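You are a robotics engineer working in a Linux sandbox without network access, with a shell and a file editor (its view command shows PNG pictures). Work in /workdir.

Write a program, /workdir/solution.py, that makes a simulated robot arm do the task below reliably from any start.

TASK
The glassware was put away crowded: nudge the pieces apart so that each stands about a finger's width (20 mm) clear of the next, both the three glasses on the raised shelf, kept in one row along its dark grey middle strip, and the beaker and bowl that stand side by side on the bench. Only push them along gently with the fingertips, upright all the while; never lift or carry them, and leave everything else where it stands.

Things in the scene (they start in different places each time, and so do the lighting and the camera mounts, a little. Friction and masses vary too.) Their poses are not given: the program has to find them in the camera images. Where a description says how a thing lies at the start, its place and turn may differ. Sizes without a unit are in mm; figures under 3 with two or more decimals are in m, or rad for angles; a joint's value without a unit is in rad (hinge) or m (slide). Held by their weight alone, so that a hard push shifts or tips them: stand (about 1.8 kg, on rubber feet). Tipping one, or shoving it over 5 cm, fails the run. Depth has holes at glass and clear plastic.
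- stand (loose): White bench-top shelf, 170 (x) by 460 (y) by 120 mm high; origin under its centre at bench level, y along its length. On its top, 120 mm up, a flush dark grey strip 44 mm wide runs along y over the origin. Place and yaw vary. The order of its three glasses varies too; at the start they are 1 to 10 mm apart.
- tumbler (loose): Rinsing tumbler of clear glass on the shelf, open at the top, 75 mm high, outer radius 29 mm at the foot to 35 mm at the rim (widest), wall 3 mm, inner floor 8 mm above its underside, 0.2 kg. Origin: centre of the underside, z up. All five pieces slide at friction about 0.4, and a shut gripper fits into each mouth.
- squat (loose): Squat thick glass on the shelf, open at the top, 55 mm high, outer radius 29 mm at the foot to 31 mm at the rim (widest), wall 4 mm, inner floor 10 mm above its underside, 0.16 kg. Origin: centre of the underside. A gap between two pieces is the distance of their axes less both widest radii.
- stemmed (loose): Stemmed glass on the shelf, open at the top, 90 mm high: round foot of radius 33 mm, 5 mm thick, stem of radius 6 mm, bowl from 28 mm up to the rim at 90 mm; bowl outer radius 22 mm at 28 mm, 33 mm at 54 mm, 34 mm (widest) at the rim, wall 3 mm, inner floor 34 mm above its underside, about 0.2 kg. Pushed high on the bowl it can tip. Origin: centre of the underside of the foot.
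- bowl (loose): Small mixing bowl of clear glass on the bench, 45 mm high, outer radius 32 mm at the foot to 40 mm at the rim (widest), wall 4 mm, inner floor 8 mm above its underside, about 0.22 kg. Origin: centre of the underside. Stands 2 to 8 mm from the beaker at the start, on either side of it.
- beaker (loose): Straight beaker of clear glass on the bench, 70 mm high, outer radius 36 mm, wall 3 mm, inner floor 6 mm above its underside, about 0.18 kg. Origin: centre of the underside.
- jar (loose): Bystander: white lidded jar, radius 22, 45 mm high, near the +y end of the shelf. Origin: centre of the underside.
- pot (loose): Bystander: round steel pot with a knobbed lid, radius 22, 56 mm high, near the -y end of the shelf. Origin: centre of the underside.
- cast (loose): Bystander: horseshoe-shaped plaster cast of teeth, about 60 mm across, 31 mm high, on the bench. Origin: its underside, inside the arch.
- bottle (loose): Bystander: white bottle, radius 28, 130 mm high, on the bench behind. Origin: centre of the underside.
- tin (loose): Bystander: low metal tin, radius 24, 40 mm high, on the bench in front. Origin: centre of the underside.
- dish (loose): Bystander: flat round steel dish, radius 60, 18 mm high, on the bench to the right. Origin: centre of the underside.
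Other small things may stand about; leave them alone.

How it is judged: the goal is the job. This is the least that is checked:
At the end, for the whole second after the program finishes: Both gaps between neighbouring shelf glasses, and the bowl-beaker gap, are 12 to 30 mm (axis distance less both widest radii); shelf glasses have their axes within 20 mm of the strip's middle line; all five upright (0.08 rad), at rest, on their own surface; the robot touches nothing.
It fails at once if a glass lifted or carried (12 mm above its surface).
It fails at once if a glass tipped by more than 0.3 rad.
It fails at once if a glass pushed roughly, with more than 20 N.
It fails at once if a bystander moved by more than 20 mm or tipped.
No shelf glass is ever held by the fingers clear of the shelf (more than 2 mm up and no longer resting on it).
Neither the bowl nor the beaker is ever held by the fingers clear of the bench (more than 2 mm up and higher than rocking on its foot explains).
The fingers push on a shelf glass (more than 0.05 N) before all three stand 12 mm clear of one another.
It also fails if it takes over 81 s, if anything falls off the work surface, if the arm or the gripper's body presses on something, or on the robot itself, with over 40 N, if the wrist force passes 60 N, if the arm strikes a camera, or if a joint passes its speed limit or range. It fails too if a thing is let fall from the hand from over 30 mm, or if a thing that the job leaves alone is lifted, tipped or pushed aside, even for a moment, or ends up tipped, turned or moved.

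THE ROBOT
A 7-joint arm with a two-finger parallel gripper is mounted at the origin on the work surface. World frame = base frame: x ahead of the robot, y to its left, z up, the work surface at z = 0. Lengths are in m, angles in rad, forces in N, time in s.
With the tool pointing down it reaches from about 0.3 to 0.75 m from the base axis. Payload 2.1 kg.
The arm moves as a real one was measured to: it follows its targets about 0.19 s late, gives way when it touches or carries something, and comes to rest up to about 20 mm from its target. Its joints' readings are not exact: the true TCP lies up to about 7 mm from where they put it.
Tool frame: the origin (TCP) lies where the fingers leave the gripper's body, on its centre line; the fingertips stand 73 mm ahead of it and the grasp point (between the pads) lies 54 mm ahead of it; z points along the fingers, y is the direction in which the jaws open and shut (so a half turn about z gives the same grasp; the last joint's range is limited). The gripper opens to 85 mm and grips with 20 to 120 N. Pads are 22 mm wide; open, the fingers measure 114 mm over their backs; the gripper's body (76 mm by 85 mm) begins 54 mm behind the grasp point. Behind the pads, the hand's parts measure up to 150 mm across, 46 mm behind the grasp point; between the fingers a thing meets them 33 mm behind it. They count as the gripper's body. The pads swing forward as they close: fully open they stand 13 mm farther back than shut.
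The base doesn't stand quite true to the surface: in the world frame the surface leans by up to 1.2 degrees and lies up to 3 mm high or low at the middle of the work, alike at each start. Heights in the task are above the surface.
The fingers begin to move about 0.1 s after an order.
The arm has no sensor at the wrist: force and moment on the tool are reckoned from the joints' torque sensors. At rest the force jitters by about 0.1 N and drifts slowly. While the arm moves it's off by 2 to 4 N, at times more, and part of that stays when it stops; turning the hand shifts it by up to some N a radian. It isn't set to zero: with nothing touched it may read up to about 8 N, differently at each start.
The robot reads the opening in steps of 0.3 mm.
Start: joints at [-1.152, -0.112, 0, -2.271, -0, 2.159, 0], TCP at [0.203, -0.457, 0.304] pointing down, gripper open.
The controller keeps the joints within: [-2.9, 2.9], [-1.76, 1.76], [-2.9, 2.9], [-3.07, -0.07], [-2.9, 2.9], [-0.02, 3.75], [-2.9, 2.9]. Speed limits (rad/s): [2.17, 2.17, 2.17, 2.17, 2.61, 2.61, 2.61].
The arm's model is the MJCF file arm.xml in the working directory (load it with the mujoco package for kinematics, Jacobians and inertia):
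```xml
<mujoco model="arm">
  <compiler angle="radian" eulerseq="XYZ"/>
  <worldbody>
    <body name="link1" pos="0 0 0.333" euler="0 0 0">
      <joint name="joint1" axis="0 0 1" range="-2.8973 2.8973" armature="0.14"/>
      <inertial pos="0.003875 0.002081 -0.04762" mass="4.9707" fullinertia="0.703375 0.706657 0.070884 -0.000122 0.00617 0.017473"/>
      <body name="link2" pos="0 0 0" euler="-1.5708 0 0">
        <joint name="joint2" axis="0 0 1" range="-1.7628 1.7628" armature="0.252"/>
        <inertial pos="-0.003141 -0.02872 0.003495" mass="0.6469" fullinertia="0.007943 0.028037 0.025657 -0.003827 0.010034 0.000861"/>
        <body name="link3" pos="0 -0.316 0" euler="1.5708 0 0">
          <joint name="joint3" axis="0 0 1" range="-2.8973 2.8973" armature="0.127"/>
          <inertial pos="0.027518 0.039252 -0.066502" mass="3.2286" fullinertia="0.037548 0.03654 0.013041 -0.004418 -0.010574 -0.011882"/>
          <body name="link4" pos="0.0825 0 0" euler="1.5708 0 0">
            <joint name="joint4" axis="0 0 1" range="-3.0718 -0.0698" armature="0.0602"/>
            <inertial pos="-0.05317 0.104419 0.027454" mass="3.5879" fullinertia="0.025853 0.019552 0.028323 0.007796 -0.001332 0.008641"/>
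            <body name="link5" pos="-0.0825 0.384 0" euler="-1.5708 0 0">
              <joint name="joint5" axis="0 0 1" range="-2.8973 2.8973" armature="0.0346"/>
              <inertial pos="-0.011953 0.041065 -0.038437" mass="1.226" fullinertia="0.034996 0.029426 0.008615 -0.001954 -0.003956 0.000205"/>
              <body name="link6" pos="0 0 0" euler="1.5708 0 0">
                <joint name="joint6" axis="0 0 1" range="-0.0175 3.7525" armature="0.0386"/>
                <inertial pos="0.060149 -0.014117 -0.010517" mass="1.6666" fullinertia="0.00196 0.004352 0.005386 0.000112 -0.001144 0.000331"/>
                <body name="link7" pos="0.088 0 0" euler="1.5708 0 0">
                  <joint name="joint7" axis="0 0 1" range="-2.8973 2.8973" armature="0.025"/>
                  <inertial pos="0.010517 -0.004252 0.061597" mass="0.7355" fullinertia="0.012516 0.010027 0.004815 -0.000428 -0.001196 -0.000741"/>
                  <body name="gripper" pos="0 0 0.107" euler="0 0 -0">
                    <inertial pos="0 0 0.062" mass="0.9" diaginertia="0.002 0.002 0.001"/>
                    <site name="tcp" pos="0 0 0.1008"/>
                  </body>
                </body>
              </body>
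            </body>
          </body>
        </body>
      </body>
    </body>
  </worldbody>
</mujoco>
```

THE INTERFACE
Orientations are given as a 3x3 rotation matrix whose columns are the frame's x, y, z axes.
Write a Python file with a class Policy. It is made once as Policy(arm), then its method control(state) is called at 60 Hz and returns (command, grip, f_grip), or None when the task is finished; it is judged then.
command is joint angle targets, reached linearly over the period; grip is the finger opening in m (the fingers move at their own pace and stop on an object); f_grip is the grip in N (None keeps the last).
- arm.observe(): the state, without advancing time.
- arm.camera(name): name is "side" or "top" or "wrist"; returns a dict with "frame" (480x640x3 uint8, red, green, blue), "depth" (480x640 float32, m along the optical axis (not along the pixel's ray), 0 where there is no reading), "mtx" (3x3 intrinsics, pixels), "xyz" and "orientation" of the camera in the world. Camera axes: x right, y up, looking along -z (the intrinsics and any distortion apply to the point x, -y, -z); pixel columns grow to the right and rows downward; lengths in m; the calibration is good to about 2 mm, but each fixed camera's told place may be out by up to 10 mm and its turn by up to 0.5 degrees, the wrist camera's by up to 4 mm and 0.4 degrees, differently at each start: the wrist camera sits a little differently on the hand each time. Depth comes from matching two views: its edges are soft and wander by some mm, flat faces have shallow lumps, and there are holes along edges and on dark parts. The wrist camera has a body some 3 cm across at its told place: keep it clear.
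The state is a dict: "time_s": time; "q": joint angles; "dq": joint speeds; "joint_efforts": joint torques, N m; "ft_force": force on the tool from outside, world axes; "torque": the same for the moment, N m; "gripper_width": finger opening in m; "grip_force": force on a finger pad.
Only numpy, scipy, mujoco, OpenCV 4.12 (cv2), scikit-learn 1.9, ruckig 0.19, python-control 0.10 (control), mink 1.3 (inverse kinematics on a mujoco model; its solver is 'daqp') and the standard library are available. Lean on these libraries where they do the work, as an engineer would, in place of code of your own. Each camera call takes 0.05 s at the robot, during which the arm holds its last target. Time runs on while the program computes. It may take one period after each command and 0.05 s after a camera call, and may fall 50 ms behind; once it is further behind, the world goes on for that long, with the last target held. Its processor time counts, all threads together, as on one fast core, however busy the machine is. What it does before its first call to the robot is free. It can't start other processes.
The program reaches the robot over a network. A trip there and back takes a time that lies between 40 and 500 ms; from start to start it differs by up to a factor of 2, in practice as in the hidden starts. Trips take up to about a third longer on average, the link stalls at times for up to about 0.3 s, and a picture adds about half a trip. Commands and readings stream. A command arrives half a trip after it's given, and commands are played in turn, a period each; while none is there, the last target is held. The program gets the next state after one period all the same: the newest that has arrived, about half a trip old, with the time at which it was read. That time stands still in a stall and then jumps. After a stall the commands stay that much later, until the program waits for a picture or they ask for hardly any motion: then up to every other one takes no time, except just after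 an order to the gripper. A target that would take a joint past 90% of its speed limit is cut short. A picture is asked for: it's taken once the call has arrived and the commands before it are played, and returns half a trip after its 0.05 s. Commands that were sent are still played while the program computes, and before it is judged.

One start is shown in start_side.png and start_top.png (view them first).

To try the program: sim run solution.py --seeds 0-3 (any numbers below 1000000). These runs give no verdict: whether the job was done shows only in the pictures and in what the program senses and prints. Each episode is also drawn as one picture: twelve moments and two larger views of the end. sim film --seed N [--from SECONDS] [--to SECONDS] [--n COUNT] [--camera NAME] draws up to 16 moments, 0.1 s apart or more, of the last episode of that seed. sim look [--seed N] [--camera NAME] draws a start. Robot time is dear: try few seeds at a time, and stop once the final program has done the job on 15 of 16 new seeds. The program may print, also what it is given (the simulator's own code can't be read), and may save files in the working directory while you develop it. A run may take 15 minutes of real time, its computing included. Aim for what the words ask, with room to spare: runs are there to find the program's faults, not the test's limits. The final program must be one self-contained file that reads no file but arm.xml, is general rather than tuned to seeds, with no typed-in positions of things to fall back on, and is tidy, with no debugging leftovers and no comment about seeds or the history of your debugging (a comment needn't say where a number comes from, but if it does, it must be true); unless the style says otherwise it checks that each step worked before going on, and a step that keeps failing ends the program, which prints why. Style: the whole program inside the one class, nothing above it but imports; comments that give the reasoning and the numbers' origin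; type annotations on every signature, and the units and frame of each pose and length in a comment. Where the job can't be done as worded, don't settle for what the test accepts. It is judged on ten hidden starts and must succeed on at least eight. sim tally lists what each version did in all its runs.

View /workdir/start_side.png

View /workdir/start_top.png

```bash
cd /workdir; ls -la; sim --help; sim run --help; nproc; free -g; python -V
```

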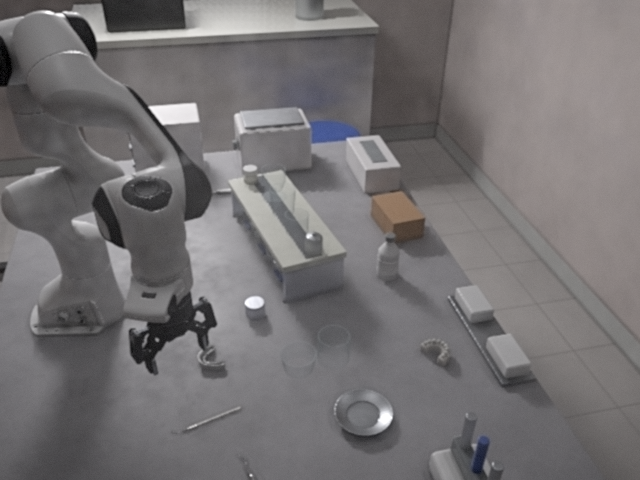

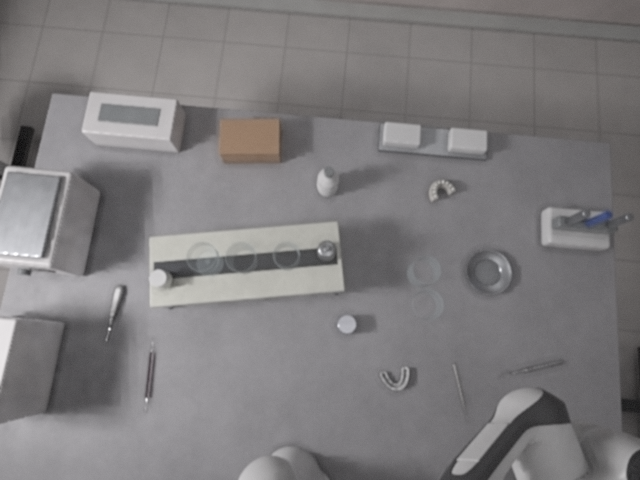

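```text
total 704
drwxr-xr-x  3 agent agent   4096 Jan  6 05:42 .
drwxr-xr-x 23 root  root    4096 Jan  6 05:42 ..
-rw-r--r--  1 agent agent   2532 Jan  1  1970 arm.xml
drwxr-xr-x  2 agent agent   4096 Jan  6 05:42 pics
-rw-r--r--  1 agent agent 365604 Jan  1  1970 start_side.png
-rw-r--r--  1 agent agent 335667 Jan  1  1970 start_top.png
usage: sim [-h] {run,look,film,tally} ...

positional arguments:
  {run,look,film,tally}

options:
  -h, --help            show this help message and exit
usage: sim run [-h] [--seeds SEEDS] [--film] program

positional arguments:
  program

options:
  -h, --help     show this help message and exit
  --seeds SEEDS
  --film
4
               total        used        free      shared  buff/cache   available
Mem:               7           0           7           0           0           7
Swap:              0           0           0
Python 3.13.15
```

```bash
cd /workdir; ls -la . pics; sim look --help; sim film --help; sim tally; which sim
```

```bash
cd /workdir; for s in 1 2 3 4 5 6; do sim look --seed $s --camera top; done; sim look --seed 1 --camera wrist; ls pics
```

```text
.:
total 704
drwxr-xr-x  3 agent agent   4096 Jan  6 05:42 .
drwxr-xr-x 23 root  root    4096 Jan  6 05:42 ..
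-rw-r--r--  1 agent agent   2532 Jan  1  1970 arm.xml
drwxr-xr-x  2 agent agent   4096 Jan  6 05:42 pics
-rw-r--r--  1 agent agent 365604 Jan  1  1970 start_side.png
-rw-r--r--  1 agent agent 335667 Jan  1  1970 start_top.png

pics:
total 8
drwxr-xr-x 2 agent agent 4096 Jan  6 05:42 .
drwxr-xr-x 3 agent agent 4096 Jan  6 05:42 ..
usage: sim look [-h] [--seed SEED] [--camera CAMERA]

options:
  -h, --help       show this help message and exit
  --seed SEED
  --camera CAMERA
usage: sim film [-h] [--seed SEED] [--from START] [--to STOP] [--n N]
                [--camera CAMERA]

options:
  -h, --help       show this help message and exit
  --seed SEED
  --from START
  --to STOP
  --n N
  --camera CAMERA
no runs yet
/bin/sim
```

```text
picture: /workdir/pics/look_1.png
picture: /workdir/pics/look_2.png
picture: /workdir/pics/look_3.png
picture: /workdir/pics/look_4.png
picture: /workdir/pics/look_5.png
picture: /workdir/pics/look_6.png
picture: /workdir/pics/look_7.png
look_1.png
look_2.png
look_3.png
look_4.png
look_5.png
look_6.png
look_7.png
```

```bash
cd /workdir; python -c "
import cv2,numpy as np
I=[cv2.imread(f'pics/look_{i}.png') for i in range(1,8)]
print([i.shape for i in I])
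cv2.imwrite('m.png',np.vstack([np.hstack(I[0:2]),np.hstack(I[2:4]),np.hstack(I[4:6])]))"
```

View /workdir/m.png

View /workdir/pics/look_7.png

```text
[(480, 640, 3), (480, 640, 3), (480, 640, 3), (480, 640, 3), (480, 640, 3), (480, 640, 3), (480, 640, 3)]
```

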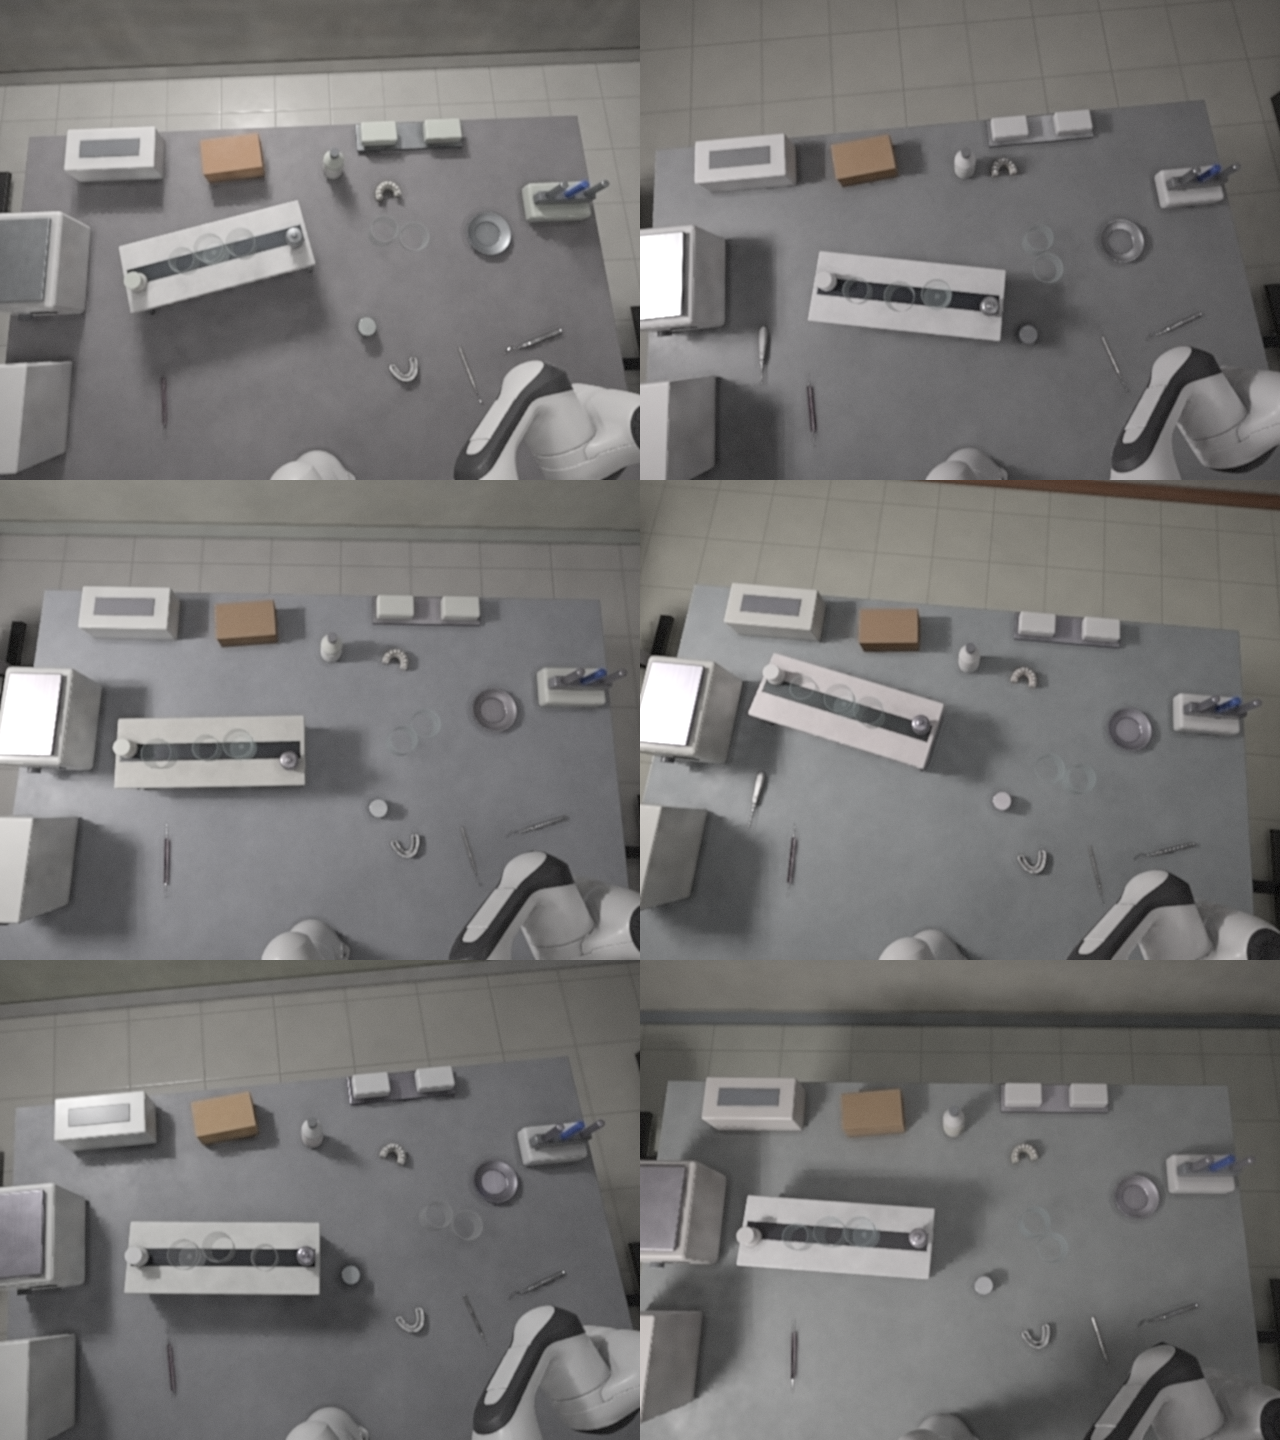

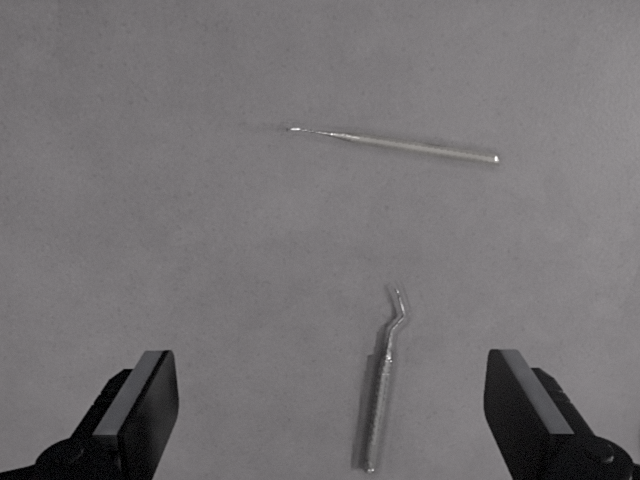

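```bash
cd /workdir; mkdir -p d; cat > probe.py <<'E'
import numpy as np, mujoco, pickle, time, os
from scipy.spatial.transform import Rotation as Ro
class Policy:
    def __init__(s, arm):
        s.arm=arm; s.m=mujoco.MjModel.from_xml_path('arm.xml'); s.d=mujoco.MjData(s.m)
        s.g=s.run(); s.log=[]; s.pics=[]
    def fk(s,q):
        s.d.qpos[:]=q; mujoco.mj_kinematics(s.m,s.d); mujoco.mj_comPos(s.m,s.d)
        return s.d.site_xpos[0].copy(), s.d.site_xmat[0].reshape(3,3).copy()
    def ik(s,p,R,q):
        q=q.copy()
        for i in range(30):
            P,Q=s.fk(q); e=np.r_[p-P,Ro.from_matrix(R@Q.T).as_rotvec()]
            if np.abs(e).max()<1e-5: break
            J=np.zeros((6,7)); mujoco.mj_jacSite(s.m,s.d,J[:3],J[3:],0); J[:,2]=0
            q+=np.clip(J.T@np.linalg.solve(J@J.T+1e-6*np.eye(6),e),-.3,.3)
        return q
    def go(s,p,yaw,T,hold=1.0):
        R=Ro.from_euler('z',yaw).as_matrix()@np.diag([1,-1,-1.])
        q1=s.ik(np.array(p),R,s.q); q0=s.q
        n=int(T*60)
        for i in range(1,n+1):
            u=i/n; s.q=q0+(q1-q0)*(10*u**3-15*u**4+6*u**5); yield
        for i in range(int(hold*60)): yield
    def pic(s,n):
        c=s.arm.camera(n); c['name']=n; c['st']=s.arm.observe(); c['qc']=s.q.copy(); s.pics.append(c)
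        P,R=s.fk(c['st']['q'])
        print(n,round(c['st']['time_s'],2),np.round(c['xyz'],4),'tcp',P.round(4),'cmd',s.fk(s.q)[0].round(4))
        if n=='wrist': print((R.T@(c['xyz']-P)).round(4),(R.T@c['orientation']).round(4).tolist())
    def run(s):
        s.q=np.array(s.st['q']); s.grip=0.085
        s.pic('top'); s.pic('side'); s.pic('wrist')
        s.grip=0
        yield from s.go([.45,-.25,.32],0,2); s.pic('wrist')
        yield from s.go([.45,-.25,.24],0,1); s.pic('wrist')
        yield from s.go([.5,-.20,.26],-1.2,1.5); s.pic('wrist')
        yield from s.go([.45,-.2,.45],0,1.5,0)
        yield from s.go([.45,.12,.45],0,1.5); s.pic('wrist')
        yield from s.go([.48,.12,.36],0,1); s.pic('wrist'); s.pic('side')
        yield from s.go([.48,.19,.36],0,1); s.pic('wrist')
        yield from s.go([.48,.17,.36],0,1); s.pic('wrist')
        yield from s.go([.48,.05,.36],0,4); s.pic('wrist')
        pickle.dump((s.pics,s.log),open('d/probe_%d.pkl'%int(abs(s.pics[0]['xyz'][0])*1e6),'wb'))
    def control(s,st):
        s.st=st
        try: next(s.g)
        except StopIteration: return None
        s.log.append((st,s.q.copy()))
        return s.q,s.grip,20
E
time sim run probe.py --seeds 4-6; ls d
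```

```text
seed 4: ran (26.97 s)
  peaks (forces smoothed over 0.04 s; joint_speed as a share of its limit): {'wrist_N': 1.76, 'joint_speed': 0.62}
  printed:
    top 0.19 [ 0.3391 -0.033   1.236 ] tcp [ 0.2033 -0.4568  0.3006] cmd [ 0.2033 -0.4568  0.3006]
    side 0.46 [ 0.3038 -1.2529  0.9945] tcp [ 0.2033 -0.4568  0.3006] cmd [ 0.2033 -0.4568  0.3006]
    wrist 0.72 [ 0.1663 -0.3844  0.3707] tcp [ 0.2033 -0.4568  0.3006] cmd [ 0.2033 -0.4568  0.3006]
    [-0.0817  0.0044 -0.0695] [[0.0012, -0.9475, -0.3196], [-1.0, -0.0014, 0.0005], [-0.0009, 0.3196, -0.9475]]
    wrist 3.98 [ 0.3669 -0.2516  0.3823] tcp [ 0.4493 -0.2486  0.3136] cmd [ 0.45 -0.25  0.32]
    [-0.0817  0.0044 -0.0695] [[0.0012, -0.9475, -0.3196], [-1.0, -0.0014, 0.0005], [-0.0009, 0.3196, -0.9475]]
    wrist 6.25 [ 0.3707 -0.2537  0.3063] tcp [ 0.451  -0.2495  0.2352] cmd [ 0.45 -0.25  0.24]
    [-0.0817  0.0044 -0.0695] [[0.0012, -0.9475, -0.3196], [-1.0, -0.0014, 0.0005], [-0.0009, 0.3196, -0.9475]]
    wrist 9.01 [ 0.4618 -0.1264  0.3231] tcp [ 0.4979 -0.2005  0.2543] cmd [ 0.5  -0.2   0.26]
    [-0.0816  0.0044 -0.0695] [[0.0012, -0.9475, -0.3196], [-1.0, -0.0014, 0.0005], [-0.0009, 0.3196, -0.9475]]
    wrist 13.28 [0.3776 0.1164 0.5147] tcp [0.4593 0.1225 0.4453] cmd [0.45 0.12 0.45]
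    [-0.0816  0.0044 -0.0695] [[0.0012, -0.9475, -0.3196], [-1.0, -0.0014, 0.0005], [-0.0009, 0.3196, -0.9475]]
    wrist 15.54 [0.4008 0.1174 0.4263] tcp [0.4807 0.1221 0.3548] cmd [0.48 0.12 0.36]
    [-0.0817  0.0044 -0.0695] [[0.0012, -0.9475, -0.3196], [-1.0, -0.0014, 0.0005], [-0.0009, 0.3196, -0.9475]]
    side 15.81 [ 0.3038 -1.2529  0.9945] tcp [0.4807 0.1221 0.3548] cmd [0.48 0.12 0.36]
    wrist 18.07 [0.3953 0.1808 0.4255] tcp [0.4758 0.1865 0.3547] cmd [0.48 0.19 0.36]
    [-0.0816  0.0044 -0.0695] [[0.0012, -0.9475, -0.3196], [-1.0, -0.0014, 0.0005], [-0.0009, 0.3196, -0.9475]]
    wrist 20.33 [0.4002 0.1696 0.4255] tcp [0.4809 0.173  0.3547] cmd [0.48 0.17 0.36]
    [-0.0816  0.0044 -0.0695] [[0.0012, -0.9475, -0.3196], [-1.0, -0.0014, 0.0005], [-0.0009, 0.3196, -0.9475]]
    wrist 25.6 [0.4054 0.0505 0.4259] tcp [0.4857 0.0539 0.3548] cmd [0.48 0.05 0.36]
    [-0.0817  0.0044 -0.0695] [[0.0012, -0.9475, -0.3196], [-1.0, -0.0014, 0.0005], [-0.0009, 0.3196, -0.9475]]
seed 5: ran (27.23 s)
  peaks (forces smoothed over 0.04 s; joint_speed as a share of its limit): {'wrist_N': 1.76, 'joint_speed': 0.62}
  printed:
    top 0.21 [ 0.3491 -0.0087  1.2249] tcp [ 0.2033 -0.4568  0.3006] cmd [ 0.2033 -0.4568  0.3006]
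    side 0.49 [ 0.2691 -1.228   0.9881] tcp [ 0.2033 -0.4568  0.3006] cmd [ 0.2033 -0.4568  0.3006]
    wrist 0.77 [ 0.1663 -0.3844  0.3707] tcp [ 0.2033 -0.4568  0.3006] cmd [ 0.2033 -0.4568  0.3006]
    [-0.0816  0.0044 -0.0695] [[0.0012, -0.9475, -0.3196], [-1.0, -0.0014, 0.0005], [-0.0009, 0.3196, -0.9475]]
    wrist 4.05 [ 0.3669 -0.2516  0.3823] tcp [ 0.4493 -0.2486  0.3136] cmd [ 0.45 -0.25  0.32]
    [-0.0816  0.0044 -0.0695] [[0.0012, -0.9475, -0.3196], [-1.0, -0.0014, 0.0005], [-0.0009, 0.3196, -0.9475]]
    wrist 6.34 [ 0.3707 -0.2537  0.3063] tcp [ 0.451  -0.2495  0.2352] cmd [ 0.45 -0.25  0.24]
    [-0.0816  0.0044 -0.0695] [[0.0012, -0.9475, -0.3196], [-1.0, -0.0014, 0.0005], [-0.0009, 0.3196, -0.9475]]
    wrist 9.13 [ 0.4618 -0.1264  0.3231] tcp [ 0.4979 -0.2005  0.2543] cmd [ 0.5  -0.2   0.26]
    [-0.0816  0.0044 -0.0695] [[0.0012, -0.9475, -0.3196], [-1.0, -0.0014, 0.0005], [-0.0009, 0.3196, -0.9475]]
    wrist 13.43 [0.3776 0.1164 0.5147] tcp [0.4593 0.1225 0.4453] cmd [0.45 0.12 0.45]
    [-0.0816  0.0044 -0.0695] [[0.0012, -0.9475, -0.3196], [-1.0, -0.0014, 0.0005], [-0.0009, 0.3196, -0.9475]]
    wrist 15.71 [0.4008 0.1174 0.4263] tcp [0.4807 0.1221 0.3548] cmd [0.48 0.12 0.36]
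    [-0.0816  0.0044 -0.0695] [[0.0012, -0.9475, -0.3196], [-1.0, -0.0014, 0.0005], [-0.0009, 0.3196, -0.9475]]
    side 15.99 [ 0.2691 -1.228   0.9881] tcp [0.4807 0.1221 0.3548] cmd [0.48 0.12 0.36]
    wrist 18.28 [0.3953 0.1809 0.4255] tcp [0.4758 0.1865 0.3547] cmd [0.48 0.19 0.36]
    [-0.0816  0.0044 -0.0695] [[0.0012, -0.9475, -0.3196], [-1.0, -0.0014, 0.0005], [-0.0009, 0.3196, -0.9475]]
    wrist 20.57 [0.4002 0.1696 0.4255] tcp [0.4809 0.173  0.3547] cmd [0.48 0.17 0.36]
    [-0.0816  0.0044 -0.0695] [[0.0012, -0.9475, -0.3196], [-1.0, -0.0014, 0.0005], [-0.0009, 0.3196, -0.9475]]
    wrist 25.86 [0.4054 0.0505 0.426 ] tcp [0.4857 0.0539 0.3548] cmd [0.48 0.05 0.36]
    [-0.0816  0.0044 -0.0695] [[0.0012, -0.9475, -0.3196], [-1.0, -0.0014, 0.0005], [-0.0009, 0.3196, -0.9475]]
seed 6: ran (26.41 s, 0.07 s of it while the program computed)
  peaks (forces smoothed over 0.04 s; joint_speed as a share of its limit): {'wrist_N': 1.76, 'joint_speed': 0.62}
  printed:
    top 0.16 [ 0.3746 -0.0337  1.2297] tcp [ 0.2033 -0.4568  0.3006] cmd [ 0.2033 -0.4568  0.3006]
    side 0.37 [ 0.287  -1.2339  0.9817] tcp [ 0.2033 -0.4568  0.3006] cmd [ 0.2033 -0.4568  0.3006]
    wrist 0.57 [ 0.1663 -0.3844  0.3707] tcp [ 0.2033 -0.4568  0.3006] cmd [ 0.2033 -0.4568  0.3006]
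    [-0.0816  0.0044 -0.0695] [[0.0012, -0.9475, -0.3196], [-1.0, -0.0014, 0.0005], [-0.0009, 0.3196, -0.9475]]
    wrist 3.79 [ 0.3669 -0.2516  0.3823] tcp [ 0.4493 -0.2486  0.3136] cmd [ 0.45 -0.25  0.32]
    [-0.0816  0.0044 -0.0695] [[0.0012, -0.9475, -0.3196], [-1.0, -0.0014, 0.0005], [-0.0009, 0.3196, -0.9475]]
    wrist 6.01 [ 0.3707 -0.2537  0.3063] tcp [ 0.451  -0.2495  0.2352] cmd [ 0.45 -0.25  0.24]
    [-0.0816  0.0044 -0.0695] [[0.0012, -0.9475, -0.3196], [-1.0, -0.0014, 0.0005], [-0.0009, 0.3196, -0.9475]]
    wrist 8.72 [ 0.4618 -0.1264  0.3231] tcp [ 0.4979 -0.2005  0.2543] cmd [ 0.5  -0.2   0.26]
    [-0.0816  0.0044 -0.0695] [[0.0012, -0.9475, -0.3196], [-1.0, -0.0014, 0.0005], [-0.0009, 0.3196, -0.9475]]
    wrist 12.94 [0.3776 0.1164 0.5147] tcp [0.4593 0.1225 0.4453] cmd [0.45 0.12 0.45]
    [-0.0816  0.0044 -0.0695] [[0.0012, -0.9475, -0.3196], [-1.0, -0.0014, 0.0005], [-0.0009, 0.3196, -0.9475]]
    wrist 15.15 [0.4008 0.1174 0.4263] tcp [0.4807 0.1221 0.3548] cmd [0.48 0.12 0.36]
    [-0.0816  0.0044 -0.0695] [[0.0012, -0.9475, -0.3196], [-1.0, -0.0014, 0.0005], [-0.0009, 0.3196, -0.9475]]
    side 15.36 [ 0.287  -1.2339  0.9817] tcp [0.4807 0.1221 0.3548] cmd [0.48 0.12 0.36]
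    wrist 17.57 [0.3953 0.1809 0.4255] tcp [0.4758 0.1865 0.3547] cmd [0.48 0.19 0.36]
    [-0.0816  0.0044 -0.0695] [[0.0012, -0.9475, -0.3196], [-1.0, -0.0014, 0.0005], [-0.0009, 0.3196, -0.9475]]
    wrist 19.77 [0.4002 0.1696 0.4255] tcp [0.4809 0.173  0.3547] cmd [0.48 0.17 0.36]
    [-0.0816  0.0044 -0.0695] [[0.0012, -0.9475, -0.3196], [-1.0, -0.0014, 0.0005], [-0.0009, 0.3196, -0.9475]]
    wrist 24.98 [0.4054 0.0505 0.4259] tcp [0.4857 0.0539 0.3548] cmd [0.48 0.05 0.36]
    [-0.0816  0.0044 -0.0695] [[0.0012, -0.9475, -0.3196], [-1.0, -0.0014, 0.0005], [-0.0009, 0.3196, -0.9475]]
seed 4 drawn, picture: /workdir/pics/film_3_4.png
seed 5 drawn, picture: /workdir/pics/film_3_5.png
seed 6 drawn, picture: /workdir/pics/film_3_6.png
3 run
probe_339109.pkl
probe_349133.pkl
probe_374589.pkl

real	0m29.825s
user	0m0.030s
sys	0m0.000s
```

```bash
cd /workdir; cat > v.py <<'E'
import pickle,sys,cv2,numpy as np
P,L=pickle.load(open(sys.argv[1],'rb'))[:2]
rows=[]
for i in map(int,sys.argv[2:]):
    c=P[i]; d=c['depth']; lo,hi=np.percentile(d[d>0],[8,80]); 
    D=cv2.applyColorMap((np.clip((d-lo)/(hi-lo)*.8+.1,0,1)*255).astype(np.uint8),cv2.COLORMAP_TURBO); D[d==0]=0
    rows.append(np.hstack([c['frame'][...,::-1],D])); print(c.keys(),c['mtx'])
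cv2.imwrite('m.png',np.vstack(rows))
E
python v.py d/probe_374589.pkl 0 3 7; cp m.png m1.png;  python v.py d/probe_349133.pkl 1 4 6
```

View /workdir/m1.png

View /workdir/m.png

View /workdir/pics/film_3_5.png

```text
dict_keys(['frame', 'depth', 'mtx', 'xyz', 'orientation', 'name', 'st', 'qc']) [[461.37563048   0.         314.52867824]
 [  0.         461.37563048 238.12501436]
 [  0.           0.           1.        ]]
dict_keys(['frame', 'depth', 'mtx', 'xyz', 'orientation', 'name', 'st', 'qc']) [[536.14143782   0.         325.96613554]
 [  0.         536.14143782 239.19459957]
 [  0.           0.           1.        ]]
dict_keys(['frame', 'depth', 'mtx', 'xyz', 'orientation', 'name', 'st', 'qc']) [[536.14143782   0.         325.96613554]
 [  0.         536.14143782 239.19459957]
 [  0.           0.           1.        ]]
dict_keys(['frame', 'depth', 'mtx', 'xyz', 'orientation', 'name', 'st', 'qc']) [[615.67150338   0.         326.00014105]
 [  0.         615.67150338 247.28229891]
 [  0.           0.           1.        ]]
dict_keys(['frame', 'depth', 'mtx', 'xyz', 'orientation', 'name', 'st', 'qc']) [[536.14143782   0.         325.96613554]
 [  0.         536.14143782 239.19459957]
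 [  0.           0.           1.        ]]
dict_keys(['frame', 'depth', 'mtx', 'xyz', 'orientation', 'name', 'st', 'qc']) [[536.14143782   0.         325.96613554]
 [  0.         536.14143782 239.19459957]
 [  0.           0.           1.        ]]
```

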